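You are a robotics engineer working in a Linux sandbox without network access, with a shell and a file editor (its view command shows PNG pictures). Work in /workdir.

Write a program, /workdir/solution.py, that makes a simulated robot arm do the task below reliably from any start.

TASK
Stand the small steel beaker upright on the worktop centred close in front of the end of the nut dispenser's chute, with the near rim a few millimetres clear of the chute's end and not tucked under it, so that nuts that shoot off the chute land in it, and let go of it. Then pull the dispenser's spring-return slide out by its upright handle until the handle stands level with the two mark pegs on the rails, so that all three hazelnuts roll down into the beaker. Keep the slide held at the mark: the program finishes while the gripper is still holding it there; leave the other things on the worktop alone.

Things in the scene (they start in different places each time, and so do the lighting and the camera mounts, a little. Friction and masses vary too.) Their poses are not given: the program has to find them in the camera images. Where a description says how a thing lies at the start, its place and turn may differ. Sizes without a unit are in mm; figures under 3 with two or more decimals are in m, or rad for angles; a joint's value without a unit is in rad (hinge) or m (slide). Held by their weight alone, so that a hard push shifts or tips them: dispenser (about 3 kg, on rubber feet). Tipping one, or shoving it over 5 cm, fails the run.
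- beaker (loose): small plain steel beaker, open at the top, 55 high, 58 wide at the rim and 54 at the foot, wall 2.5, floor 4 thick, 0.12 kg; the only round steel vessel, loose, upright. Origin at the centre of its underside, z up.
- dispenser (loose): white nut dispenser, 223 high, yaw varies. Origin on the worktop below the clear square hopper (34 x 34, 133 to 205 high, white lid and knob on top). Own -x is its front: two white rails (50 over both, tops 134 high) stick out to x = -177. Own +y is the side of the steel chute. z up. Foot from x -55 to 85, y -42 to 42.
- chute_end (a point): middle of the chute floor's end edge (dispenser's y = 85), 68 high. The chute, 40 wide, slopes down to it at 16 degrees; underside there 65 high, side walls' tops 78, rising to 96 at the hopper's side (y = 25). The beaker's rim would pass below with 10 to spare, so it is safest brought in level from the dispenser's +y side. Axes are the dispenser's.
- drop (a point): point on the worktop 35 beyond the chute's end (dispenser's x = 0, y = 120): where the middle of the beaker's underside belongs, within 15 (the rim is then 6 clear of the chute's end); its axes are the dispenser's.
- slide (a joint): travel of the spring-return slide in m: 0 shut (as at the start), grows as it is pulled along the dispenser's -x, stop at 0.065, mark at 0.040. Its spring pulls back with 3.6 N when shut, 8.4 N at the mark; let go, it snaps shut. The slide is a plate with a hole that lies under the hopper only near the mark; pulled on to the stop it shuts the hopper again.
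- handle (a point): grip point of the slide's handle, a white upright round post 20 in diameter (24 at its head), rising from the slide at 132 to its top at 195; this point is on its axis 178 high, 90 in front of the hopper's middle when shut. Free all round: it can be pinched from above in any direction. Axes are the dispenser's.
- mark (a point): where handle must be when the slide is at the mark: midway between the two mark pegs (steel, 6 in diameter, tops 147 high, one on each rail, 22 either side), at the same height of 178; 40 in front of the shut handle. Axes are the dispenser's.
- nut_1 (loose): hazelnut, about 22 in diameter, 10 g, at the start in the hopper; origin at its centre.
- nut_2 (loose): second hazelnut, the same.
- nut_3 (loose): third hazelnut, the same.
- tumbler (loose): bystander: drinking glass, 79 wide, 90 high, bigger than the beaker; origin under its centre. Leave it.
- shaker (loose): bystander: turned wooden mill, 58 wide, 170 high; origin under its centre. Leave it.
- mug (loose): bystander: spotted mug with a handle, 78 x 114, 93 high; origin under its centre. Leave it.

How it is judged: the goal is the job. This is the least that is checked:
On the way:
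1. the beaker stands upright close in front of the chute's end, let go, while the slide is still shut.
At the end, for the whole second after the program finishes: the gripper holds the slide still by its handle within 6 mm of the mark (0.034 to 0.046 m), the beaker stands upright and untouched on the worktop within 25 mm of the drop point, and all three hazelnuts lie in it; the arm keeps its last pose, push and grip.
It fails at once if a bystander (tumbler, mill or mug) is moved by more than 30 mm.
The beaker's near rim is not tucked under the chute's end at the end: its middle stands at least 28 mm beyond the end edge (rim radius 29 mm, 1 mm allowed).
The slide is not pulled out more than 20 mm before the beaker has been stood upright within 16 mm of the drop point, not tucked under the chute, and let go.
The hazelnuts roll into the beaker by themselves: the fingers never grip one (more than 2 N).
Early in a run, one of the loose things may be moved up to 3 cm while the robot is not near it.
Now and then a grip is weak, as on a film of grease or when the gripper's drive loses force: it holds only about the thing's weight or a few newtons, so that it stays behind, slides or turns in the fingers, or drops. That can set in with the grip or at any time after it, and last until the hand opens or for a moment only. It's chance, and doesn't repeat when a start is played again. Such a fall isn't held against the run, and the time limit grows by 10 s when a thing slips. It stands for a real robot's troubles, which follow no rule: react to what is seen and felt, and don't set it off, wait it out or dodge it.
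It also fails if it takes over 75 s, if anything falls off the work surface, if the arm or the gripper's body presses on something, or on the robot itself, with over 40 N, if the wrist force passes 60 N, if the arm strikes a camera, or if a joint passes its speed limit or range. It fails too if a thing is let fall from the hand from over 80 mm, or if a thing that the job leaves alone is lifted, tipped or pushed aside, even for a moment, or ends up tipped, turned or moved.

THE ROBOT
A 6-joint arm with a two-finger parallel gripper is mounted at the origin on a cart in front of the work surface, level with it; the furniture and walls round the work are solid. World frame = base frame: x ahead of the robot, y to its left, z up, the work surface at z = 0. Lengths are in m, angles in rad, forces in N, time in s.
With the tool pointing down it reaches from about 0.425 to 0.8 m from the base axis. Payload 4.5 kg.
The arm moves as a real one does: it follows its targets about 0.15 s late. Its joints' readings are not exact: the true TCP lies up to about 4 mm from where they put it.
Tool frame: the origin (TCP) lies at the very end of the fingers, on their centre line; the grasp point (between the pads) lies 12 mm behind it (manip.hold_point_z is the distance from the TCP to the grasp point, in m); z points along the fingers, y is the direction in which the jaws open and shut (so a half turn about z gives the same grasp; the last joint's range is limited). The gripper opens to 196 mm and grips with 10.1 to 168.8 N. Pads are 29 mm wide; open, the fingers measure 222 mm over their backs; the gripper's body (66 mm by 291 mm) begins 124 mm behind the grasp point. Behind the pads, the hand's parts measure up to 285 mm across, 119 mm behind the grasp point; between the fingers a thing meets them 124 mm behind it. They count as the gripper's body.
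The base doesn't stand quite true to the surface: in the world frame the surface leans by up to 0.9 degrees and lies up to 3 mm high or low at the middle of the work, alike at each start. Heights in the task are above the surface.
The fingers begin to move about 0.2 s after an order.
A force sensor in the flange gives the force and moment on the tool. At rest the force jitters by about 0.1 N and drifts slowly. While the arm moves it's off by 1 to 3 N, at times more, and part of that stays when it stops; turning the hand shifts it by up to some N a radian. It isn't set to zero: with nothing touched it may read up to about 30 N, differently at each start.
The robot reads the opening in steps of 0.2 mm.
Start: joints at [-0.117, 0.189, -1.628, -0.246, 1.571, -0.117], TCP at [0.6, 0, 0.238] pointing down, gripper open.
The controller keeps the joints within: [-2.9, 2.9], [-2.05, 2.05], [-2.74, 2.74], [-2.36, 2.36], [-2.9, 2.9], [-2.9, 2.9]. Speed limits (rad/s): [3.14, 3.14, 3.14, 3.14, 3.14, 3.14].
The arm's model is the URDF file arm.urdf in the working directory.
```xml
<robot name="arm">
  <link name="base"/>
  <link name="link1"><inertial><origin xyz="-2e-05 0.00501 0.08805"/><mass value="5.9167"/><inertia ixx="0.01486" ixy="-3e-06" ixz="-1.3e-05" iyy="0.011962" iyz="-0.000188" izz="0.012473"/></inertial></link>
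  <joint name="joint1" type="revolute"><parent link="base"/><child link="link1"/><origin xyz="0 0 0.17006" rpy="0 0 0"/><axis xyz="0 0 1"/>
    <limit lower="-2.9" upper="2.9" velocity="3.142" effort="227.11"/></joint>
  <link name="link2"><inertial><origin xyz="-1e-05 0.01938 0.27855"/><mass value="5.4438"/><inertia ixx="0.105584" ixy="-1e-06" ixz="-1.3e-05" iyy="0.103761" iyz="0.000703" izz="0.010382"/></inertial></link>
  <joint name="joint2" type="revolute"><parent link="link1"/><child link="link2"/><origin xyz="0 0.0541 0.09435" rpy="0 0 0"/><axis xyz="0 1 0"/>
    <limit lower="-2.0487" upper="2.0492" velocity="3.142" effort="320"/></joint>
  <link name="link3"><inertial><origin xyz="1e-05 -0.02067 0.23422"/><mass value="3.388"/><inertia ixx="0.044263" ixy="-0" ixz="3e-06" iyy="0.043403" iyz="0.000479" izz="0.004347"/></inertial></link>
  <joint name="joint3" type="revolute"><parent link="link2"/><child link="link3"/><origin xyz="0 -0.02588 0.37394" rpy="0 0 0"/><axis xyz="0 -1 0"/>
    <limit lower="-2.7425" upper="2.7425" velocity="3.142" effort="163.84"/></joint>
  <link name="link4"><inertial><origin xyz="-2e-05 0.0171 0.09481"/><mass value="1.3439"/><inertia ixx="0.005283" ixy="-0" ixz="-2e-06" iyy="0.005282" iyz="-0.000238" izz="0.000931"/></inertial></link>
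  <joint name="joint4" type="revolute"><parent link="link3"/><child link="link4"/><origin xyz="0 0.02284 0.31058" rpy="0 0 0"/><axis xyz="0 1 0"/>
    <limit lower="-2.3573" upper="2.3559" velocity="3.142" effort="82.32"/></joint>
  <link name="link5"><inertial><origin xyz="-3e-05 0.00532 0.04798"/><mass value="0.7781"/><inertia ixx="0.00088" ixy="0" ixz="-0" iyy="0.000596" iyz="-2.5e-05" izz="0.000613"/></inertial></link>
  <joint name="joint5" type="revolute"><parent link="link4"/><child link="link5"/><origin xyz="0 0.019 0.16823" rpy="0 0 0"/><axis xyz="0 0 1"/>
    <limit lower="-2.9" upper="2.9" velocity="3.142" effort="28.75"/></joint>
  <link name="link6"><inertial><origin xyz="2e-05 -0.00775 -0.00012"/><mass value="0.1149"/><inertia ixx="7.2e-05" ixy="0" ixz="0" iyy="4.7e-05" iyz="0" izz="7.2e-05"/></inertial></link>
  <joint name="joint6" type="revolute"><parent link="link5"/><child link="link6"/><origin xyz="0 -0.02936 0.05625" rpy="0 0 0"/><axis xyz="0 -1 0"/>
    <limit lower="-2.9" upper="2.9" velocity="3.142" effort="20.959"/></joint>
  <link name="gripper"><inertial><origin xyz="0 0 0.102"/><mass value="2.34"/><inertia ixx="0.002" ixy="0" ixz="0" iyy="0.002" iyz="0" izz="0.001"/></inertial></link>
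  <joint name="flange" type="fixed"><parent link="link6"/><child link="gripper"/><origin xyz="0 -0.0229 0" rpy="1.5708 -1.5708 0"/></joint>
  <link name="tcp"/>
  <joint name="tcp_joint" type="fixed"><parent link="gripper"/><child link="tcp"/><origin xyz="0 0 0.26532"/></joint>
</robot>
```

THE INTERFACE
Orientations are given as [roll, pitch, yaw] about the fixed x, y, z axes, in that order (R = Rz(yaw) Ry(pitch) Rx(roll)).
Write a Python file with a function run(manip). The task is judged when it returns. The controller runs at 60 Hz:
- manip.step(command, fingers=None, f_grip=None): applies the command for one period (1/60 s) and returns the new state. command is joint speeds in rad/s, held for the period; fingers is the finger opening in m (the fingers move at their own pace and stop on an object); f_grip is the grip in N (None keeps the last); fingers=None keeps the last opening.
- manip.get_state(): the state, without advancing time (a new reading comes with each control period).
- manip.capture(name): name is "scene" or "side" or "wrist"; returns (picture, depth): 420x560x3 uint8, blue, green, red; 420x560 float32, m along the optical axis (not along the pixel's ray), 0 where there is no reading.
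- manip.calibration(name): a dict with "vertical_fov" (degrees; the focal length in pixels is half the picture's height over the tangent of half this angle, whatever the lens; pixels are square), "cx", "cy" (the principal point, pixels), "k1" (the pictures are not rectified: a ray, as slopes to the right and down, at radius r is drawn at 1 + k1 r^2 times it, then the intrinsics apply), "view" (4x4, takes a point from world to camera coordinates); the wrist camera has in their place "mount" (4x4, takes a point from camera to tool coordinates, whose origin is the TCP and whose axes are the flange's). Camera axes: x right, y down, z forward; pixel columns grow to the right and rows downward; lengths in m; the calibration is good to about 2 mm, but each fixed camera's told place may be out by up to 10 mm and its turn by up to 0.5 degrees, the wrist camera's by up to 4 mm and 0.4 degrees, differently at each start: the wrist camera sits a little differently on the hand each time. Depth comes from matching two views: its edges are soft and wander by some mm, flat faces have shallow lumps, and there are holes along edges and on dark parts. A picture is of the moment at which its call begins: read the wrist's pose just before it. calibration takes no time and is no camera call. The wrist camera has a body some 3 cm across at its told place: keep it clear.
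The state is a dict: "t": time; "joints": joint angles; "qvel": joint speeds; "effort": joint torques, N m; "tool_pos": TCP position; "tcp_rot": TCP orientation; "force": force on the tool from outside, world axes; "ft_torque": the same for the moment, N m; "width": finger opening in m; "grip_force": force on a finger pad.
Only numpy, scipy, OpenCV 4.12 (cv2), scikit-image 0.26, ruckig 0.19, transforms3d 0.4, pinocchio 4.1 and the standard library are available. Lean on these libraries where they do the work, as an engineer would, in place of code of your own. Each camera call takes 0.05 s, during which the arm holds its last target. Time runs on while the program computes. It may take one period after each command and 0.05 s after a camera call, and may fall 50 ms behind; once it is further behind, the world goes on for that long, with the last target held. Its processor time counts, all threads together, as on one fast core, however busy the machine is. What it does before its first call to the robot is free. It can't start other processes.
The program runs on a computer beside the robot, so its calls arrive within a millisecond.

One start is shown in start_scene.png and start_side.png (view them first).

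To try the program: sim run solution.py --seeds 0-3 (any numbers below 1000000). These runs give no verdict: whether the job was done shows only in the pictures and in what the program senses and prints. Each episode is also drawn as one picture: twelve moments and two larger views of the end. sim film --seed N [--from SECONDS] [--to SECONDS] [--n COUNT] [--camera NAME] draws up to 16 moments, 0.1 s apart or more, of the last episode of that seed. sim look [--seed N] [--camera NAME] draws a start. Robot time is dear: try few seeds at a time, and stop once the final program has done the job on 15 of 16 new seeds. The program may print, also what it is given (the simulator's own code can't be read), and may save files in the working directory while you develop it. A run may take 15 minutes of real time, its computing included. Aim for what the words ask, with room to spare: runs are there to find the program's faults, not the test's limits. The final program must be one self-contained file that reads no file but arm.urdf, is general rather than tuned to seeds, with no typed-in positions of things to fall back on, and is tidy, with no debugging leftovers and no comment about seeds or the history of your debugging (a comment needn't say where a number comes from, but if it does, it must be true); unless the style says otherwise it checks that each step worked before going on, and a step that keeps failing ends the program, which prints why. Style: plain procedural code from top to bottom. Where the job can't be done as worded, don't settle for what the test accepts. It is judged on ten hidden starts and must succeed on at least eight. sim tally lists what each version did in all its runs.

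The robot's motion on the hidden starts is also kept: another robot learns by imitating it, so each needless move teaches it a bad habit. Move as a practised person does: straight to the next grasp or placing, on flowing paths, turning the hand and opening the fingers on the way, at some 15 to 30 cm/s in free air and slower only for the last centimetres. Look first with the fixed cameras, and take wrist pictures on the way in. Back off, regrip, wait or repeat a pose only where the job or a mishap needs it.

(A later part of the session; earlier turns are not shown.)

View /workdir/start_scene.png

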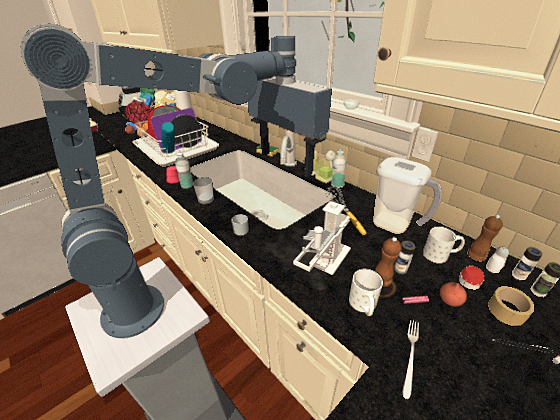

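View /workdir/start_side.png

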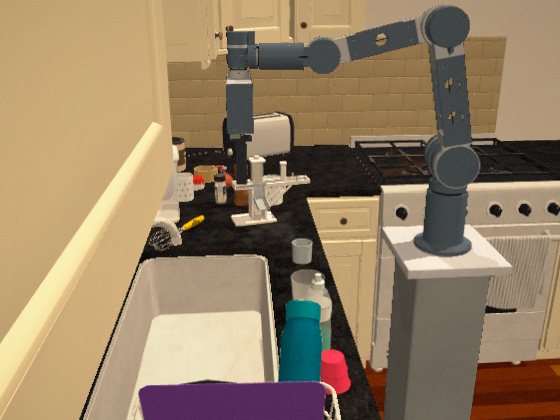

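```bash
cd /workdir; cat > solution.py <<'E'
"""Stand the beaker in front of the nut dispenser's chute, then hold the slide at its mark.

The fixed cameras give the rough layout and wrist pictures taken on the way refine it.
The hand always points down, so a hand pose is (x, y, z, yaw); the dispenser's pose is
(x, y, yaw). Lengths are in m, and a "height" is measured from the worktop.
"""
from types import SimpleNamespace

import cv2
import numpy as np
import pinocchio as pin
from ruckig import InputParameter, Ruckig, Trajectory
from scipy.interpolate import BSpline
from scipy.optimize import least_squares
from scipy.spatial.transform import Rotation

RATE = 60
TRIES = 4
REACH = (0.38, 0.83)
CELL = 0.004

# Beaker
RIM_HEIGHT = 0.055
RIM_RADIUS = 0.0277             # middle of the wall
BEAKER_TCP_HEIGHT = 0.027
BEAKER_OPENING = 0.092
BEAKER_GRIP = 25.0
CARRY_LIFT = 0.020

# Dispenser, in its own frame. An outline is (x from, x to, y from, y to).
DROP = np.array([0.0, 0.120])
HANDLE = np.array([-0.090, 0.0])
HANDLE_TOP = 0.195
MARK_TRAVEL = 0.040
FOOT = (-0.055, 0.085, -0.042, 0.042)
CHUTE = (-0.020, 0.020, 0.0, 0.085)
DECK = (-0.177, 0.078, -0.025, 0.025)
SLOT = (-0.171, -0.025, -0.019, 0.019)
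LID = (-0.023, 0.023, -0.023, 0.023)
# Each upward face: its outlines, outermost first, and the band of heights it lies in.
FACES = (((FOOT,), 0.008, 0.016), ((CHUTE,), 0.063, 0.100),
         ((DECK, SLOT), 0.128, 0.142), ((LID,), 0.207, 0.227))
HANDLE_TCP_HEIGHT = 0.166
HANDLE_PASS_HEIGHT = 0.207
HANDLE_OPENING = 0.056
HANDLE_GRIP = 50.0

# Hand above the fingers, as boxes (centre, half size) about the TCP with z up:
# gripper body, wrist camera, wrist.
HAND_BOXES = (((0, 0, 0.198), (0.033, 0.146, 0.068)),
              ((0.077, -0.014, 0.244), (0.018, 0.018, 0.018)),
              ((0, 0, 0.330), (0.033, 0.033, 0.065)))


class StepFailed(Exception):
    """A step's check found that the step had not worked."""


# ---------------------------------------------------------------- geometry

def turn(yaw):
    return np.array([[np.cos(yaw), -np.sin(yaw)], [np.sin(yaw), np.cos(yaw)]])


def to_world(frame, xy):
    """Frame coordinates to world; frame is a hand's or the dispenser's pose."""
    return np.asarray(xy) @ turn(frame[-1]).T + frame[:2]


def to_local(frame, xy):
    return (np.asarray(xy) - frame[:2]) @ turn(frame[-1])


def wrap(angle):
    return (angle + np.pi) % (2 * np.pi) - np.pi


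def outline_distance(xy, outline):
    """Signed distance to a rectangle, negative inside."""
    x0, x1, y0, y1 = outline
    dx = np.maximum(x0 - xy[..., 0], xy[..., 0] - x1)
    dy = np.maximum(y0 - xy[..., 1], xy[..., 1] - y1)
    return np.hypot(np.maximum(dx, 0), np.maximum(dy, 0)) + np.minimum(np.maximum(dx, dy), 0)


def curve(controls, count=60):
    """Points of a smooth curve from the first control point to the last."""
    degree = min(2, len(controls) - 1)
    knots = np.r_[[0] * degree, np.linspace(0, 1, len(controls) - degree + 1), [1] * degree]
    return BSpline(knots, np.asarray(controls, float), degree)(np.linspace(0, 1, count))


def hand_distance(points, pose, opening):
    """Distance of each point from the hand at a pose."""
    local = np.c_[to_local(pose, points[:, :2]), points[:, 2] - pose[2]]
    fingers = [((0, side * (opening / 2 + 0.007), 0.065), (0.015, 0.007, 0.065)) for side in (-1, 1)]
    return np.min([np.linalg.norm(np.maximum(np.abs(local - centre) - half, 0), axis=1)
                   for centre, half in (*fingers, *HAND_BOXES)], axis=0)


def clearance(points, poses, opening):
    """Least room between the hand and the points over the poses, overlooking two stray points."""
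    near = points[np.linalg.norm(points[:, :2] - np.mean(poses, axis=0)[:2], axis=1) < 0.3]
    if len(near) < 3:
        return np.inf
    return np.sort(np.min([hand_distance(near, pose, opening) for pose in poses], axis=0))[2]


# ---------------------------------------------------------------- motion

def connect(manip, model):
    """Everything known about the robot. `plan` holds the coming hand poses, one per period."""
    state = manip.get_state()
    return SimpleNamespace(
        manip=manip, model=model, data=model.createData(), tcp=model.getFrameId("tcp"),
        state=state, joints=np.array(state["joints"]), plan=hand_pose(state)[None],
        opening=None, grip=None, rays={}, camera_offset=0.0)


def hand_pose(state):
    return np.r_[state["tool_pos"], state["tcp_rot"][2]]


def tick(arm):
    """Command the next pose of the plan for one period."""
    if len(arm.plan) > 1:
        arm.plan = arm.plan[1:]
    pose = arm.plan[0]
    target = pin.SE3(pin.rpy.rpyToMatrix(np.pi, 0.0, pose[3]), pose[:3])
    joints = arm.joints
    for _ in range(2):
        pin.framesForwardKinematics(arm.model, arm.data, joints)
        error = pin.log6(arm.data.oMf[arm.tcp].actInv(target)).vector
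        jacobian = pin.computeFrameJacobian(arm.model, arm.data, joints, arm.tcp)
        joints = joints + np.linalg.solve(jacobian.T @ jacobian + 1e-6 * np.eye(6), jacobian.T @ error)
    joints = np.clip(joints, arm.model.lowerPositionLimit + 0.02, arm.model.upperPositionLimit - 0.02)
    speeds = np.clip((joints - arm.joints) * RATE, -2.5, 2.5)
    arm.joints = arm.joints + speeds / RATE
    arm.state = arm.manip.step(speeds, arm.opening, arm.grip)


def add_stroke(arm, controls, speed=0.27, start=0.0):
    """Lay a stroke from the plan's end along the control poses over the plan, `start` s from now.

    Strokes that overlap in time add up, so corners are rounded and corrections need no stop.
    """
    path = curve([arm.plan[-1], *controls]) - arm.plan[-1]
    along = np.r_[0, np.cumsum(np.linalg.norm(np.diff(path, axis=0) * (1, 1, 1, 0.12), axis=1))]
    if along[-1] < 1e-5:
        return
    limits, profile = InputParameter(1), Trajectory(1)
    limits.current_position, limits.target_position = [0.0], [along[-1]]
    limits.max_velocity, limits.max_acceleration, limits.max_jerk = [speed], [0.8], [8.0]
    Ruckig(1).calculate(limits, profile)
    times = np.minimum(np.arange(int(profile.duration * RATE) + 2) / RATE, profile.duration)
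    done = [profile.at_time(t)[0][0] for t in times]
    offsets = np.column_stack([np.interp(done, along, axis) for axis in path.T])
    delay = int(max(start, 0) * RATE)
    count = max(len(arm.plan), delay + len(offsets))
    arm.plan = (np.pad(arm.plan, ((0, count - len(arm.plan)), (0, 0)), "edge")
                + np.pad(offsets, ((delay, count - delay - len(offsets)), (0, 0)), "edge"))


def time_left(arm):
    return (len(arm.plan) - 1) / RATE


def brake(arm):
    """Drop the plan and slow to a stop."""
    step = arm.plan[min(1, len(arm.plan) - 1)] - arm.plan[0]
    arm.plan = arm.plan[0] + np.cumsum(np.r_[0, np.linspace(1, 0, 8)])[:, None] * step


def follow(arm, leave=0.0, check=None):
    """Follow the plan until `leave` s of it remain, running the check at every period."""
    while time_left(arm) > leave:
        tick(arm)
        if check:
            check()


def hold(arm, seconds, check=None):
    for _ in range(round(seconds * RATE)):
        tick(arm)
        if check:
            check()


def bump_check(arm, limit):
    """A check that fails, and takes the push off, once the force has changed by `limit`."""
    before = np.array(arm.state["force"])

    def check():
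        if np.linalg.norm(arm.state["force"] - before) > limit:
            arm.plan = curve([arm.plan[0], hand_pose(arm.state)], 5)
            raise StepFailed("the hand met something on its way")
    return check


def close_fingers(arm, grip):
    """Close until the fingers have stopped; returns the opening."""
    arm.opening, arm.grip = 0.0, grip
    widths = [arm.state["width"]]
    for _ in range(2 * RATE):
        tick(arm)
        widths.append(arm.state["width"])
        if len(widths) > 5 and widths[0] - widths[-1] > 0.003 and np.ptp(widths[-5:]) < 0.0005:
            break
    return widths[-1]


def open_fingers(arm, opening, enough):
    arm.opening = opening
    for _ in range(RATE):
        tick(arm)
        if arm.state["width"] > enough:
            break


# ---------------------------------------------------------------- pictures

def pixel_rays(lens, shape):
    focal = shape[0] / 2 / np.tan(np.radians(lens["vertical_fov"]) / 2)
    matrix = np.array([[focal, 0, lens["cx"]], [0, focal, lens["cy"]], [0, 0, 1]])
    pixels = np.dstack(np.meshgrid(np.arange(shape[1]), np.arange(shape[0]))).astype(np.float32)
    slopes = cv2.undistortPoints(pixels.reshape(-1, 1, 2), matrix, np.array([lens["k1"], 0, 0, 0]))
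    return np.dstack([slopes.reshape(*shape, 2), np.ones(shape, np.float32)])


def fit_worktop(points):
    """Coefficients (a, b, c) of the worktop's plane z = a x + b y + c."""
    radius = np.hypot(points[:, 0], points[:, 1])
    points = points[(np.abs(points[:, 2]) < 0.035) & (radius > REACH[0]) & (radius < REACH[1])]
    if len(points) < 50:
        raise StepFailed("the worktop is not in view")
    terms = np.c_[points[:, :2], np.ones(len(points))]
    plane = np.array([0, 0, np.median(points[:, 2])])
    for tolerance in (0.010, 0.006, 0.004, 0.003):
        flat = np.abs(terms @ plane - points[:, 2]) < tolerance
        plane = np.linalg.lstsq(terms[flat], points[flat, 2], rcond=None)[0]
    return plane


def look(arm, name="wrist"):
    """Take a picture and give each pixel its world xy and its height (NaN without a reading)."""
    lens = arm.manip.calibration(name)
    state = arm.manip.get_state()
    picture, depth = arm.manip.capture(name)
    if name not in arm.rays:
        arm.rays[name] = pixel_rays(lens, depth.shape)
    if name == "wrist":
        tool = np.eye(4)
        tool[:3, :3] = Rotation.from_euler("xyz", state["tcp_rot"]).as_matrix()
        tool[:3, 3] = state["tool_pos"]
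        camera = tool @ lens["mount"]
    else:
        camera = np.linalg.inv(lens["view"])
    points = cv2.transform(arm.rays[name] * depth[..., None], camera[:3])
    points[depth <= 0] = np.nan
    plane = fit_worktop(points[::5, ::5].reshape(-1, 3))
    height = cv2.transform(points, np.array([[-plane[0], -plane[1], 1, -plane[2]]]))
    return SimpleNamespace(picture=picture, depth=depth, points=points, xy=points[..., :2], height=height,
                           plane=plane, eye=camera[:3, 3], hand=hand_pose(state), opening=state["width"])


def worktop_z(view, xy):
    return view.plane @ (xy[0], xy[1], 1)


def off_hand(view, mask):
    """The mask without the pixels that show the hand itself."""
    mask = mask.copy()
    points = view.points[mask]
    local = to_local(view.hand, points[:, :2])
    above = points[:, 2] - view.hand[2]
    finger = ((np.abs(local[:, 0]) < 0.026) & (above > -0.008)
              & (np.abs(np.abs(local[:, 1]) - view.opening / 2 - 0.009) < 0.014))
    body = (np.abs(local[:, 0]) < 0.045) & (above > 0.110)
    mask[mask] = ~(finger | body)
    return mask


# ---------------------------------------------------------------- fixed cameras

def top_view(view, low, high, cell):
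    """Which cells of a square grid about the robot's base hold a point between two heights."""
    size = round(2 * REACH[1] / cell)
    index = np.floor((view.xy[(view.height > low) & (view.height < high)] + (0, REACH[1])) / cell).astype(int)
    index = index[np.all((index >= 0) & (index < (size // 2, size)), axis=1)]
    grid = np.zeros((size // 2, size), np.float32)
    grid[index[:, 0], index[:, 1]] = 1
    return grid


def match(grid, kernel):
    return cv2.filter2D(grid, -1, kernel.astype(np.float32), borderType=cv2.BORDER_CONSTANT)


def best_cell(score, cell):
    """The best score within reach, and where it is."""
    x = (np.arange(score.shape[0]) + 0.5) * cell
    y = (np.arange(score.shape[1]) + 0.5) * cell - REACH[1]
    radius = np.hypot(x[:, None], y)
    score = np.where((radius > REACH[0]) & (radius < REACH[1]), score, -np.inf)
    i, j = np.unravel_index(np.argmax(score), score.shape)
    return score[i, j], np.array([x[i], y[j]])


def spot_beaker(view):
    """Score and place of the best ring of the beaker's size with nothing beside or above it."""
    span = np.arange(-12, 13) * CELL
    radius = np.hypot(span[:, None], span)
    ring, beside, over = (mask / mask.sum() for mask in (
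        np.abs(radius - RIM_RADIUS) < 0.005, np.abs(radius - 0.042) < 0.005, radius < 0.036))
    return best_cell(match(top_view(view, 0.020, 0.060, CELL), ring - beside)
                     + match(top_view(view, 0.044, 0.060, CELL), ring)
                     - match(top_view(view, 0.068, 0.200, CELL), 4 * over), CELL)


def spot_dispenser(view):
    """Score and pose of the best bar at the rails' height with a hopper and a handle on it."""
    cell = 2 * CELL
    span = np.arange(-26, 27) * cell
    offsets = np.dstack(np.meshgrid(span, span, indexing="ij"))
    deck, tall = top_view(view, 0.122, 0.142, cell), top_view(view, 0.160, 0.226, cell)
    found = []
    for yaw in np.radians(np.arange(-180, 180, 8)):
        local = offsets @ turn(yaw)
        to_deck = outline_distance(local, DECK)
        bar, around = to_deck < 0.003, to_deck < 0.025
        posts = (outline_distance(local, LID) < 0.005) | (np.linalg.norm(local - HANDLE, axis=2) < 0.016)
        score, xy = best_cell(match(deck, 2.0 * bar - around) + match(tall, 3.0 * posts - around), cell)
        found.append((score / bar.sum(), np.r_[xy, yaw]))
    return max(found, key=lambda item: item[0])


def spot(views, finder, least_score, what):
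    for view in views:
        score, place = finder(view)
        if score > least_score:
            return place
    raise StepFailed(f"the fixed cameras do not show the {what}")


def solid_points(arm, view, low):
    """Thinned-out points higher than `low` round the work, without depth edges and the robot."""
    kernel = np.ones((3, 3), np.uint8)
    smooth = cv2.morphologyEx(cv2.medianBlur(view.depth, 3), cv2.MORPH_GRADIENT, kernel) < 0.03
    points = view.points[smooth & (view.height > low) & (view.height < 0.7)]
    points = points[np.hypot(points[:, 0], points[:, 1]) < REACH[1] + 0.1]
    cells = np.floor(points / 0.008).astype(np.int64)
    points = points[np.unique(cells @ (1 << 20, 1 << 10, 1), return_index=True)[1]]
    points = points[hand_distance(points, view.hand, view.opening) > 0.035]
    pin.forwardKinematics(arm.model, arm.data, arm.joints)
    for link in range(arm.model.njoints - 1):
        for spot_on_arm in np.linspace(arm.data.oMi[link].translation, arm.data.oMi[link + 1].translation, 5):
            points = points[np.linalg.norm(points - spot_on_arm, axis=1) > 0.12]
    return points


def gaps(views):
    """Grid, laid out as in top_view, of where the cameras see through the worktop's plane."""
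    grids = []
    for view in views:
        below = view.height < -0.03
        eye_height = view.eye[2] - worktop_z(view, view.eye)
        share = eye_height / (eye_height - view.height[below])
        crossing = SimpleNamespace(xy=view.eye[:2] + (view.xy[below] - view.eye[:2]) * share[:, None],
                                   height=np.zeros(len(share)))
        grids.append(top_view(crossing, -1, 1, CELL))
    return cv2.dilate(np.max(grids, axis=0), np.ones((7, 7), np.uint8))


def survey(arm):
    """The rough layout, from the fixed cameras."""
    views = [look(arm, "scene"), look(arm, "side")]
    return SimpleNamespace(
        beaker=spot(views, spot_beaker, 0.45, "beaker"),
        dispenser=spot(views, spot_dispenser, 0.2, "dispenser"),
        obstacles=np.vstack([solid_points(arm, views[0], 0.02), solid_points(arm, views[1], 0.35)]),
        gaps=gaps(views[:1]))


# ---------------------------------------------------------------- wrist camera

def thin(points, count):
    return points[::len(points) // count + 1]


def measure_dispenser(view, guess):
    """Fit the outlines of the dispenser's upward faces; None if too little of it shows."""
    insides, edges = [], []
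    for outlines, low, high in FACES:
        face = off_hand(view, (view.height > low) & (view.height < high))
        face[face] = outline_distance(to_local(guess, view.xy[face]), outlines[0]) < 0.055
        face = cv2.morphologyEx(face.astype(np.uint8), cv2.MORPH_OPEN, np.ones((3, 3), np.uint8))
        below = cv2.dilate((view.height < low - 0.002).astype(np.uint8), np.ones((5, 5), np.uint8))
        border = face - cv2.erode(face, np.ones((3, 3), np.uint8))
        insides.append(thin(view.xy[cv2.erode(face, np.ones((5, 5), np.uint8)) > 0], 120))
        edges.append(thin(view.xy[(border & below) > 0], 200))

    def outside(pose):
        gap = [np.maximum(outline_distance(to_local(pose, xy), face[0][0]), 0) for xy, face in zip(insides, FACES)]
        return np.concatenate([*gap, 0.1 * (pose - guess) * (1, 1, 0.1)])

    def off_edge(pose):
        misses = []
        for xy, (outlines, _, _) in zip(edges, FACES):
            local = to_local(pose, xy)
            miss = outline_distance(local, outlines[0]) + 0.0006
            for inner in outlines[1:]:
                other = outline_distance(local, inner) - 0.0006
                miss = np.where(np.abs(other) < np.abs(miss), other, miss)
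            misses.append(miss)
        return np.concatenate(misses)

    if len(edges[1]) < 40 or sum(map(len, edges)) < 100:
        return None
    settings = dict(x_scale=(1, 1, 10), max_nfev=12, ftol=1e-3)
    pose = least_squares(outside, guess, loss="soft_l1", f_scale=0.002, **settings).x
    for scale in (0.004, 0.001):
        pose = least_squares(off_edge, pose, loss="cauchy", f_scale=scale, **settings).x
    chute = to_local(pose, edges[1])
    on_end = (np.abs(chute[:, 1] - CHUTE[3]) < 0.003) & (np.abs(chute[:, 0]) < 0.017)
    if np.mean(np.abs(off_edge(pose)) < 0.002) < 0.5 or on_end.sum() < 8:
        return None
    return pose


def measure_rim(view, guess, height, search):
    """Fit the beaker's rim near a guessed place and height; None if there is no such ring."""
    mask = (view.height > height - 0.012) & (view.height < height + 0.008)
    mask[mask] = np.linalg.norm(view.xy[mask] - guess, axis=1) < RIM_RADIUS + search
    mask = off_hand(view, mask)
    if mask.sum() < 40:
        return None
    xy, heights = thin(view.xy[mask], 400), thin(view.height[mask], 400)
    span = np.arange(-search, search, 0.004)
    centres = guess + np.dstack(np.meshgrid(span, span)).reshape(-1, 2)
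    votes = np.abs(np.linalg.norm(thin(xy, 120) - centres[:, None], axis=2) - RIM_RADIUS) < 0.003

    def off_ring(centre):
        return np.linalg.norm(xy - centre, axis=1) - RIM_RADIUS

    centre = least_squares(off_ring, centres[np.argmax(votes.sum(axis=1))], loss="cauchy", f_scale=0.0015).x
    on_ring = np.abs(off_ring(centre)) < 0.003
    spokes = xy[on_ring] - centre
    sectors = np.unique(np.floor(np.arctan2(spokes[:, 1], spokes[:, 0]) / np.radians(15)))
    filled = np.sum(off_ring(centre) < -0.008)
    if len(sectors) < 7 or on_ring.sum() < max(30, 2 * filled):
        return None
    return SimpleNamespace(xy=centre, height=np.percentile(heights[on_ring], 80))


def measure_handle(view, dispenser):
    """Centre of the handle's head, looked for anywhere along the slide's travel."""
    mask = np.abs(view.height - HANDLE_TOP) < 0.004
    mask[mask] = outline_distance(to_local(dispenser, view.xy[mask]), (-0.155, -0.090, 0, 0)) < 0.022
    mask = cv2.morphologyEx(mask.astype(np.uint8), cv2.MORPH_OPEN, np.ones((7, 7), np.uint8)) > 0
    mask &= view.picture.max(axis=2) > 45
    count, labels, stats, _ = cv2.connectedComponentsWithStats(mask.astype(np.uint8))
    if count < 2:
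        return None
    head = view.xy[labels == 1 + np.argmax(stats[1:, cv2.CC_STAT_AREA])]
    centre, radius = cv2.minEnclosingCircle(head * 1000)
    return np.array(centre) / 1000 if 9 < radius < 15 else None


def count_nuts(view, beaker):
    return 3


# ---------------------------------------------------------------- the beaker

def chute_yaw(dispenser):
    """Hand yaw with the jaws across the chute and the wrist camera on the dispenser's side."""
    return np.clip(wrap(dispenser[2] - np.pi / 2), -2.6, 2.6)


def pick_yaw(scene):
    """The yaw nearest to the one for setting down that leaves the hand room round the beaker."""
    others = scene.obstacles[np.linalg.norm(scene.obstacles[:, :2] - scene.beaker, axis=1) > 0.042]
    wanted = chute_yaw(scene.dispenser)
    best_room, best_yaw = -1, wanted
    for yaw in wanted + np.radians([0, 15, -15, 30, -30, 45, -45, 60, -60, 75, -75, 90]):
        room = clearance(others, [np.r_[scene.beaker, BEAKER_TCP_HEIGHT, yaw]], BEAKER_OPENING)
        if abs(yaw) < 2.6 and room > best_room + 0.003:
            best_room, best_yaw = room, yaw
        if best_room > 0.045:
            break
    return best_yaw


def aim_at_beaker(arm, scene, view):
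    """Steer the plan's end over the beaker in the view; returns how far that moved it."""
    rim = measure_rim(view, scene.beaker, RIM_HEIGHT, 0.055)
    if rim is None:
        return None
    scene.beaker = rim.xy
    shift = np.linalg.norm(rim.xy - arm.plan[-1][:2])
    add_stroke(arm, [np.r_[rim.xy, arm.plan[-1][2:]]])
    return shift


def reach_over_beaker(arm, scene):
    """Swing over the beaker and sink towards it, turning the hand and looking on the way."""
    yaw = pick_yaw(scene)
    arm.opening = BEAKER_OPENING
    if arm.plan[-1][2] < 0.12:
        add_stroke(arm, [np.r_[arm.plan[-1][:2], 0.12, arm.plan[-1][3]]])
    add_stroke(arm, [np.r_[scene.beaker, arm.plan[-1][2], yaw]], start=time_left(arm) - 0.2)
    add_stroke(arm, [np.r_[scene.beaker, 0.10, yaw]], speed=0.2, start=time_left(arm) - 0.55)
    follow(arm, leave=0.55)
    view = look(arm)
    aim_at_beaker(arm, scene, view)
    tick(arm)
    seen = measure_dispenser(view, scene.dispenser)
    if seen is not None:
        scene.dispenser = seen
    follow(arm, leave=0.25)


def grasp_beaker(arm, scene):
    view = look(arm)
    shift = aim_at_beaker(arm, scene, view)
    if shift is None:
        raise StepFailed("the beaker is not standing where it was last seen")
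    goal = np.r_[scene.beaker, worktop_z(view, scene.beaker) + BEAKER_TCP_HEIGHT, arm.plan[-1][3]]
    add_stroke(arm, [goal], speed=0.16, start=0.0 if shift < 0.008 else time_left(arm) - 0.1)
    follow(arm, leave=0.05, check=bump_check(arm, 12))
    if not 0.050 < close_fingers(arm, BEAKER_GRIP) < 0.064:
        raise StepFailed("the fingers did not close on the beaker")


def carry_route(scene):
    """Curve to a point short of the drop, keeping off the dispenser and, if it can, off the sink."""
    start, drop = scene.beaker, to_world(scene.dispenser, DROP)
    span = np.linalg.norm(drop - start)
    across = turn(np.pi / 2) @ (drop - start)
    routes = []
    for angle in np.radians([0, 20, -20, 40, -40]):
        end = to_world(scene.dispenser, DROP + turn(angle) @ (0, min(0.06, 0.6 * span)))
        for bow in (0, 0.15, -0.15, 0.3, -0.3, 0.45, -0.45):
            via = (start + end) / 2 + bow * across
            path = np.vstack([curve([start, via, end], 20), np.linspace(end, drop, 6)[1:]])
            steps = np.linalg.norm(np.diff(path, axis=0), axis=1)
            index = np.clip(((path[1:] + (0, REACH[1])) / CELL).astype(int), 0, np.array(scene.gaps.shape) - 1)
            crowding = np.maximum(0.15 - to_local(scene.dispenser, path[1:20])[:, 1], 0).mean()
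            routes.append((steps @ (1 + 2 * scene.gaps[index[:, 0], index[:, 1]]) + 5 * crowding, via, end))
    return min(routes, key=lambda route: route[0])[1:]


def held_rim(arm, scene, view):
    """The rim of the beaker in the hand; fails if the beaker has slid in the fingers."""
    height = view.hand[2] - worktop_z(view, view.hand) + RIM_HEIGHT - BEAKER_TCP_HEIGHT
    rim = measure_rim(view, view.hand[:2], height, 0.014)
    if rim is None or abs(rim.height - height) > 0.006:
        raise StepFailed("the beaker slipped in the fingers")
    arm.camera_offset = to_local(view.hand, rim.xy)[1]
    return rim


def carry_beaker(arm, scene):
    """Carry the beaker low over the worktop to the chute and stand it down."""
    width = arm.state["width"]
    bump = bump_check(arm, 15)

    def check():
        if abs(arm.state["width"] - width) > 0.002:
            raise StepFailed("the beaker slipped in the fingers")
        scene.beaker = np.array(arm.state["tool_pos"][:2])
        bump()

    via, end = carry_route(scene)
    here, yaw = arm.plan[-1], chute_yaw(scene.dispenser)
    z = here[2] + CARRY_LIFT
    add_stroke(arm, [np.r_[here[:2], z, here[3]]])
    add_stroke(arm, [np.r_[via, z, (here[3] + yaw) / 2], np.r_[end, z, yaw]], speed=0.22, start=0.25)
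    hold(arm, 0.45, check)
    held_rim(arm, scene, look(arm))
    follow(arm, leave=0.25, check=check)

    # Beaker and chute are measured in one picture, so the camera's own error drops out.
    target = DROP + (0, 0.006)
    lift = 0.008
    for _ in range(8):
        view = look(arm)
        rim = held_rim(arm, scene, view)
        seen = measure_dispenser(view, scene.dispenser)
        if seen is None:
            hold(arm, 0.2, check)
            continue
        scene.dispenser = seen
        yaw = chute_yaw(seen)
        xy = to_world(seen, target) - turn(yaw) @ to_local(view.hand, rim.xy)
        z = worktop_z(view, xy) + BEAKER_TCP_HEIGHT + lift
        add_stroke(arm, [np.r_[xy, z, yaw]], speed=0.12 if lift > 0 else 0.03)
        if lift < 0:
            break
        target, lift = DROP, -0.002
        follow(arm, leave=0.1, check=check)
    else:
        raise StepFailed("the wrist camera does not show the chute")
    touch_down(arm, check)


def touch_down(arm, check=None):
    """Follow the plan down until the worktop takes the beaker's weight."""
    free = arm.state["force"][2]
    for _ in range(len(arm.plan) + RATE // 4):
        tick(arm)
        if arm.state["force"][2] - free > 4:
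            arm.plan = np.r_[arm.plan[0][:2], arm.state["tool_pos"][2], arm.plan[0][3]][None]
            return
        if check:
            check()


def leave_beaker(arm, scene):
    """Let go and set off for the handle, checking on the way up that the beaker stands right."""
    arm.opening = BEAKER_OPENING
    here = arm.plan[-1]
    ground = here[2] - BEAKER_TCP_HEIGHT
    yaw = here[3] + np.pi / 2
    overhead = scene.obstacles[scene.obstacles[:, 2] > 0.35]
    best_room, best_route = -1, None
    for duck in (0.0, 0.05, 0.09, 0.13):
        # The hand ducks out sideways before rising when the wall cupboard hangs over the chute.
        route = [np.r_[here[:2], ground + 0.085, here[3]],
                 np.r_[to_world(scene.dispenser, DROP - (duck, 0)), ground + 0.085, here[3]],
                 np.r_[to_world(scene.dispenser, (-max(duck, 0.04), 0.115)), ground + HANDLE_PASS_HEIGHT, here[3] + 0.5],
                 np.r_[to_world(scene.dispenser, (-0.090, 0.055)), ground + HANDLE_PASS_HEIGHT, yaw - 0.3],
                 np.r_[to_world(scene.dispenser, HANDLE), ground + HANDLE_PASS_HEIGHT, yaw]]
        if duck == 0:
            del route[1]
        room = clearance(overhead, curve([here, *route], 14)[:9], HANDLE_OPENING)
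        tick(arm)
        if room > best_room + 0.003:
            best_room, best_route = room, route
        if best_room > 0.025:
            break
    open_fingers(arm, BEAKER_OPENING, 0.066)
    add_stroke(arm, best_route)
    bump = bump_check(arm, 15)
    while arm.state["tool_pos"][2] < ground + 0.065 and time_left(arm) > 0:
        hold(arm, 1 / RATE, bump)
    view = look(arm)
    rim = measure_rim(view, scene.beaker, RIM_HEIGHT, 0.03)
    seen = measure_dispenser(view, scene.dispenser)
    if seen is not None:
        scene.dispenser = seen
    if rim is None:
        raise StepFailed("the beaker is not standing upright at the chute")
    scene.beaker = rim.xy
    miss = to_local(scene.dispenser, rim.xy) - DROP
    print(f"beaker stands {miss[0] * 1000:+.1f} mm across and {miss[1] * 1000:+.1f} mm out from the drop point")
    if abs(miss[0]) > 0.007 or not -0.004 < miss[1] < 0.006:
        raise StepFailed("the beaker stands off the drop point")
    arm.opening = HANDLE_OPENING


def recover_beaker(arm, scene):
    """After a mishap: stand the beaker down if it is still held, let go and find it again."""
    brake(arm)
    follow(arm)
    hold(arm, 0.15)
    view = look(arm)
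    if arm.opening == 0 and arm.state["width"] > 0.045:
        here = arm.plan[-1]
        add_stroke(arm, [np.r_[here[:2], worktop_z(view, here) + BEAKER_TCP_HEIGHT, here[3]]], speed=0.03)
        touch_down(arm)
    if arm.opening == 0:
        open_fingers(arm, BEAKER_OPENING, BEAKER_OPENING - 0.01)
        view = look(arm)
    rim = measure_rim(view, scene.beaker, RIM_HEIGHT, 0.06)
    if rim is not None and np.linalg.norm(rim.xy - view.hand[:2]) < 0.012:
        scene.beaker = rim.xy
        return True
    if rim is not None:
        scene.beaker = rim.xy
        return False
    here = arm.plan[-1]
    add_stroke(arm, [np.r_[here[:2], max(here[2], 0.12), here[3]]])
    follow(arm)
    rim = measure_rim(look(arm), scene.beaker, RIM_HEIGHT, 0.09)
    scene.beaker = rim.xy if rim else spot([look(arm, "scene"), look(arm, "side")], spot_beaker, 0.45, "beaker")
    return False


def place_beaker(arm, scene):
    between_fingers = False
    for attempt in range(TRIES):
        try:
            if not between_fingers:
                reach_over_beaker(arm, scene)
            grasp_beaker(arm, scene)
            carry_beaker(arm, scene)
            leave_beaker(arm, scene)
            return
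        except StepFailed as failure:
            if attempt == TRIES - 1:
                raise
            print(f"{arm.state['t']:.1f} s: {failure}; trying again")
            between_fingers = recover_beaker(arm, scene)


# ---------------------------------------------------------------- the slide

def slide_view(arm, scene):
    """A wrist picture, with the dispenser's pose brought up to date, and the handle in it."""
    view = look(arm)
    seen = measure_dispenser(view, scene.dispenser)
    if seen is not None:
        scene.dispenser = seen
    handle = measure_handle(view, scene.dispenser)
    if handle is None:
        raise StepFailed("the wrist camera does not show the handle")
    return view, handle


def grasp_handle(arm, scene):
    """Finish the swing over the handle, come down round it and pinch it across the slide."""
    bump = bump_check(arm, 12)
    follow(arm, leave=0.3, check=bump)
    view, handle = slide_view(arm, scene)
    yaw = arm.plan[-1][3] + wrap(scene.dispenser[2] - arm.plan[-1][3])
    xy = handle - turn(view.hand[3]) @ (0, arm.camera_offset)
    add_stroke(arm, [np.r_[xy, arm.plan[-1][2], yaw]], speed=0.12)
    add_stroke(arm, [np.r_[xy, worktop_z(view, xy) + HANDLE_TCP_HEIGHT, yaw]], speed=0.12,
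               start=time_left(arm) - 0.15)
    follow(arm, leave=0.05, check=bump)
    if not 0.016 < close_fingers(arm, HANDLE_GRIP) < 0.028:
        raise StepFailed("the fingers did not close on the handle")


def pull_slide(arm, scene):
    """Pull to the mark and hold there until the three nuts are seen in the beaker."""
    here = arm.plan[-1]
    add_stroke(arm, [np.r_[to_world(here, (-MARK_TRAVEL, 0)), here[2:]]], speed=0.06)
    follow(arm)
    for _ in range(8):
        hold(arm, 0.25)
        view, handle = slide_view(arm, scene)
        print(HANDLE[0] - to_local(scene.dispenser, handle)[0])


def run(manip):
    arm = connect(manip, pin.buildModelFromUrdf("arm.urdf"))
    try:
        scene = survey(arm)
        place_beaker(arm, scene)
        grasp_handle(arm, scene)
        pull_slide(arm, scene)
    except StepFailed as failure:
        print(f"stopped at {arm.state['t']:.1f} s: {failure}")
        brake(arm)
        follow(arm)
E
cat > dev/off.py <<'E'
import sys,time,pickle,glob; sys.path.insert(0,'.')
import numpy as np, cv2, pinocchio as pin
import solution as S
cv2.setNumThreads(1)
class Fake:
    def __init__(s,st,caps,cals): s.st,s.caps,s.cals=st,caps,cals
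    def get_state(s): return s.st
    def capture(s,n): return s.caps[n]
    def calibration(s,n): return s.cals[n]
M=pin.buildModelFromUrdf('arm.urdf');RAYS={}
def arm_of(st,caps,cals):
    a=S.connect(Fake(st,caps,cals),M);a.rays=RAYS;return a
if __name__=='__main__':
    np.set_printoptions(precision=4,suppress=True)
    for f in sorted(glob.glob('data/s*.pkl')):
        d=pickle.load(open(f,'rb'));N=('scene','side','wrist')
        a=arm_of(d['state'],{n:d[n][0] for n in N},{n:d[n][1] for n in N})
        t=time.process_time();sc=S.survey(a);t1=time.process_time();y=S.pick_yaw(sc);t2=time.process_time();r=S.carry_route(sc);t3=time.process_time()
        print(sc.beaker,sc.dispenser,len(sc.obstacles),np.degrees(y-S.chute_yaw(sc.dispenser)).round(),r,np.round([t1-t,t2-t1,t3-t2],3))
        for n in N[:2]: v=S.look(a,n);print('   ',n,S.spot_beaker(v),S.spot_dispenser(v))
    L=pickle.load(open(glob.glob('logs/survey*')[0],'rb'));rng=np.random.default_rng(0)
    for tag,st,cap in L['log']:
        a=arm_of(st,{'wrist':cap},{'wrist':L['cal']});t=time.process_time();v=S.look(a);t1=time.process_time()
        p=S.measure_dispenser(v,L['D']);t2=time.process_time();r=S.measure_rim(v,L['b'][:2],.055,.055);t3=time.process_time()
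        h=S.measure_handle(v,L['D'])
        print(tag,p,r and (r.xy,round(float(r.height),4)),None if h is None or p is None else S.to_local(p,h),np.round([t1-t,t2-t1,t3-t2],3))
        if p is not None:
            res=[S.measure_dispenser(v,p+np.r_[.04*np.cos(k),.04*np.sin(k),rng.uniform(-.2,.2)]) for k in np.arange(12)*.52]
            print('      ',[None if q is None else round(float(np.linalg.norm(S.to_world(q,S.DROP)-S.to_world(p,S.DROP)))*1000,1) for q in res])
E
OMP_NUM_THREADS=1 python dev/off.py
```

```text
[ 0.486 -0.016] [ 0.66   -0.162   0.6283] 6703 0.0 (array([ 0.5086, -0.0332]), array([ 0.5312, -0.0504])) [2.698 0.003 0.009]
    scene (np.float32(0.8410714), array([ 0.486, -0.016])) (np.float64(0.4977973568281938), array([ 0.66  , -0.162 ,  0.6283]))
    side (np.float32(0.83571434), array([ 0.47 , -0.016])) (np.float64(0.6271929824561403), array([ 0.644 , -0.154 ,  0.7679]))
[0.478 0.116] [ 0.588  -0.138   0.2094] 6257 0.0 (array([0.4764, 0.0534]), array([0.5158, 0.0163])) [0.948 0.002 0.011]
    scene (np.float32(0.74553573), array([0.478, 0.116])) (np.float64(0.8122270742358079), array([ 0.588 , -0.138 ,  0.2094]))
    side (np.float32(0.82500005), array([0.474, 0.12 ])) (np.float64(0.6447368421052632), array([ 0.58  , -0.13  ,  0.3491]))
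[0.478 0.156] [ 0.564  -0.314  -0.3491] 6526 0.0 (array([ 0.4777, -0.0135]), array([ 0.5845, -0.1449])) [0.876 0.001 0.008]
    scene (np.float32(0.5696429), array([0.478, 0.156])) (np.float64(0.8508771929824561), array([ 0.564 , -0.314 , -0.3491]))
    side (np.float32(0.7902073), array([0.438, 0.628])) (np.float64(0.6724890829694323), array([ 0.564 , -0.306 , -0.2094]))
[0.474 0.088] [ 0.556  -0.298  -0.3491] 6162 0.0 (array([ 0.4843, -0.0389]), array([ 0.5765, -0.1289])) [0.865 0.001 0.013]
    scene (np.float32(0.77053577), array([0.474, 0.088])) (np.float64(0.8245614035087719), array([ 0.556 , -0.298 , -0.3491]))
    side (np.float32(0.76432157), array([0.442, 0.628])) (np.float64(0.5327510917030568), array([ 0.572 , -0.29  , -0.2094]))
[0.478 0.104] [ 0.54   -0.25   -0.0698] 5535 0.0 (array([0.5049, 0.0157]), array([ 0.5318, -0.0726])) [1.279 0.001 0.011]
    scene (np.float32(0.9339286), array([0.478, 0.104])) (np.float64(0.8427947598253275), array([ 0.54  , -0.25  , -0.0698]))
    side (np.float32(0.7535715), array([0.474, 0.096])) (np.float64(0.6157205240174672), array([ 0.548 , -0.25  ,  0.0698]))
[0.418 0.288] [ 0.54   -0.098   0.2094] 6635 -30.0 (array([0.4506, 0.1791]), array([0.4833, 0.0703])) [0.746 0.003 0.008]
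    scene (np.float32(0.88750005), array([0.418, 0.288])) (np.float64(0.7685589519650655), array([ 0.54  , -0.098 ,  0.2094]))
    side (np.float32(0.7759072), array([0.426, 0.62 ])) (np.float64(0.6855895196506551), array([ 0.548 , -0.106 ,  0.2094]))
top1 [ 0.6529 -0.156   0.6826] (array([ 0.4814, -0.01  ]), 0.0503) [-0.0904  0.0025] [0.187 0.038 0.008]
       [0.2, 0.0, 0.1, 0.3, 1.1, 0.5, 1.1, 0.9, 1.1, 0.8, 1.1, 0.0]
beaker_hi_moving [ 0.6525 -0.1562  0.6706] (array([ 0.4818, -0.0108]), 0.0504) [-0.0894  0.0003] [0.006 0.038 0.008]
       [0.0, 0.0, 0.1, 0.1, 0.0, 0.1, 0.1, 0.1, 0.1, 0.1, 0.1, 0.0]
beaker_hi [ 0.6521 -0.1572  0.6745] (array([ 0.5042, -0.0225]), 0.0512) None [0.006 0.036 0.011]
       [0.1, 0.1, 0.1, 0.0, 0.0, 0.1, 0.0, 0.0, 0.0, 0.0, 0.0, 0.1]
beaker_lo [ 0.6519 -0.1571  0.6733] (array([ 0.5043, -0.022 ]), 0.0524) None [0.006 0.039 0.012]
       [0.0, 0.0, 0.0, 0.0, 0.0, 0.0, 0.0, 0.0, 0.0, 0.0, 0.0, 0.0]
pre_hi_moving [ 0.6512 -0.1571  0.6644] (array([ 0.5042, -0.0219]), 0.0525) None [0.007 0.034 0.013]
       [0.0, 0.0, 0.0, 0.0, 0.0, 0.0, 0.0, 0.0, 0.0, 0.0, 0.0, 0.0]
pre_hi [ 0.6515 -0.1573  0.6652] (array([ 0.5038, -0.0219]), 0.0527) None [0.005 0.035 0.01 ]
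       [0.0, 0.1, 0.1, 0.1, 0.1, 0.1, 0.1, 0.1, 0.1, 0.1, 0.0, 0.2]
drop [ 0.6514 -0.1561  0.6702] None None [0.006 0.039 0.002]
       [0.4, 0.3, 0.0, 0.4, 0.4, 0.0, 0.0, 0.0, 0.0, 0.0, 0.4, 0.4]
up [ 0.6521 -0.1561  0.6716] (array([ 0.5041, -0.021 ]), 0.0517) [-0.0894  0.0002] [0.006 0.037 0.009]
       [0.0, 0.0, 0.0, 0.0, 0.1, 0.0, 0.0, 0.0, 0.0, 0.0, 0.0, 0.0]
up2 [ 0.65   -0.157   0.6718] (array([ 0.5027, -0.0243]), 0.0516) [-0.0892 -0.    ] [0.006 0.037 0.011]
       [0.0, 0.3, 0.0, 0.0, 0.0, 0.0, 0.0, 0.2, 0.0, 0.4, 0.1, 0.2]
handle_hi [ 0.6486 -0.1586  0.6779] (array([ 0.5008, -0.0253]), 0.0516) [-0.0895 -0.    ] [0.005 0.036 0.012]
       [0.0, 0.0, 0.0, 0.3, 0.0, 0.3, 0.0, 0.0, 0.0, 0.0, 0.0, 0.0]
handle_lo [ 0.6489 -0.1586  0.6805] (array([ 0.5002, -0.0253]), 0.0521) [-0.0899  0.0006] [0.005 0.032 0.011]
       [0.0, 0.0, 0.0, 0.0, 0.0, 0.0, 0.0, 0.0, 0.0, 0.0, 0.0, 0.0]
```

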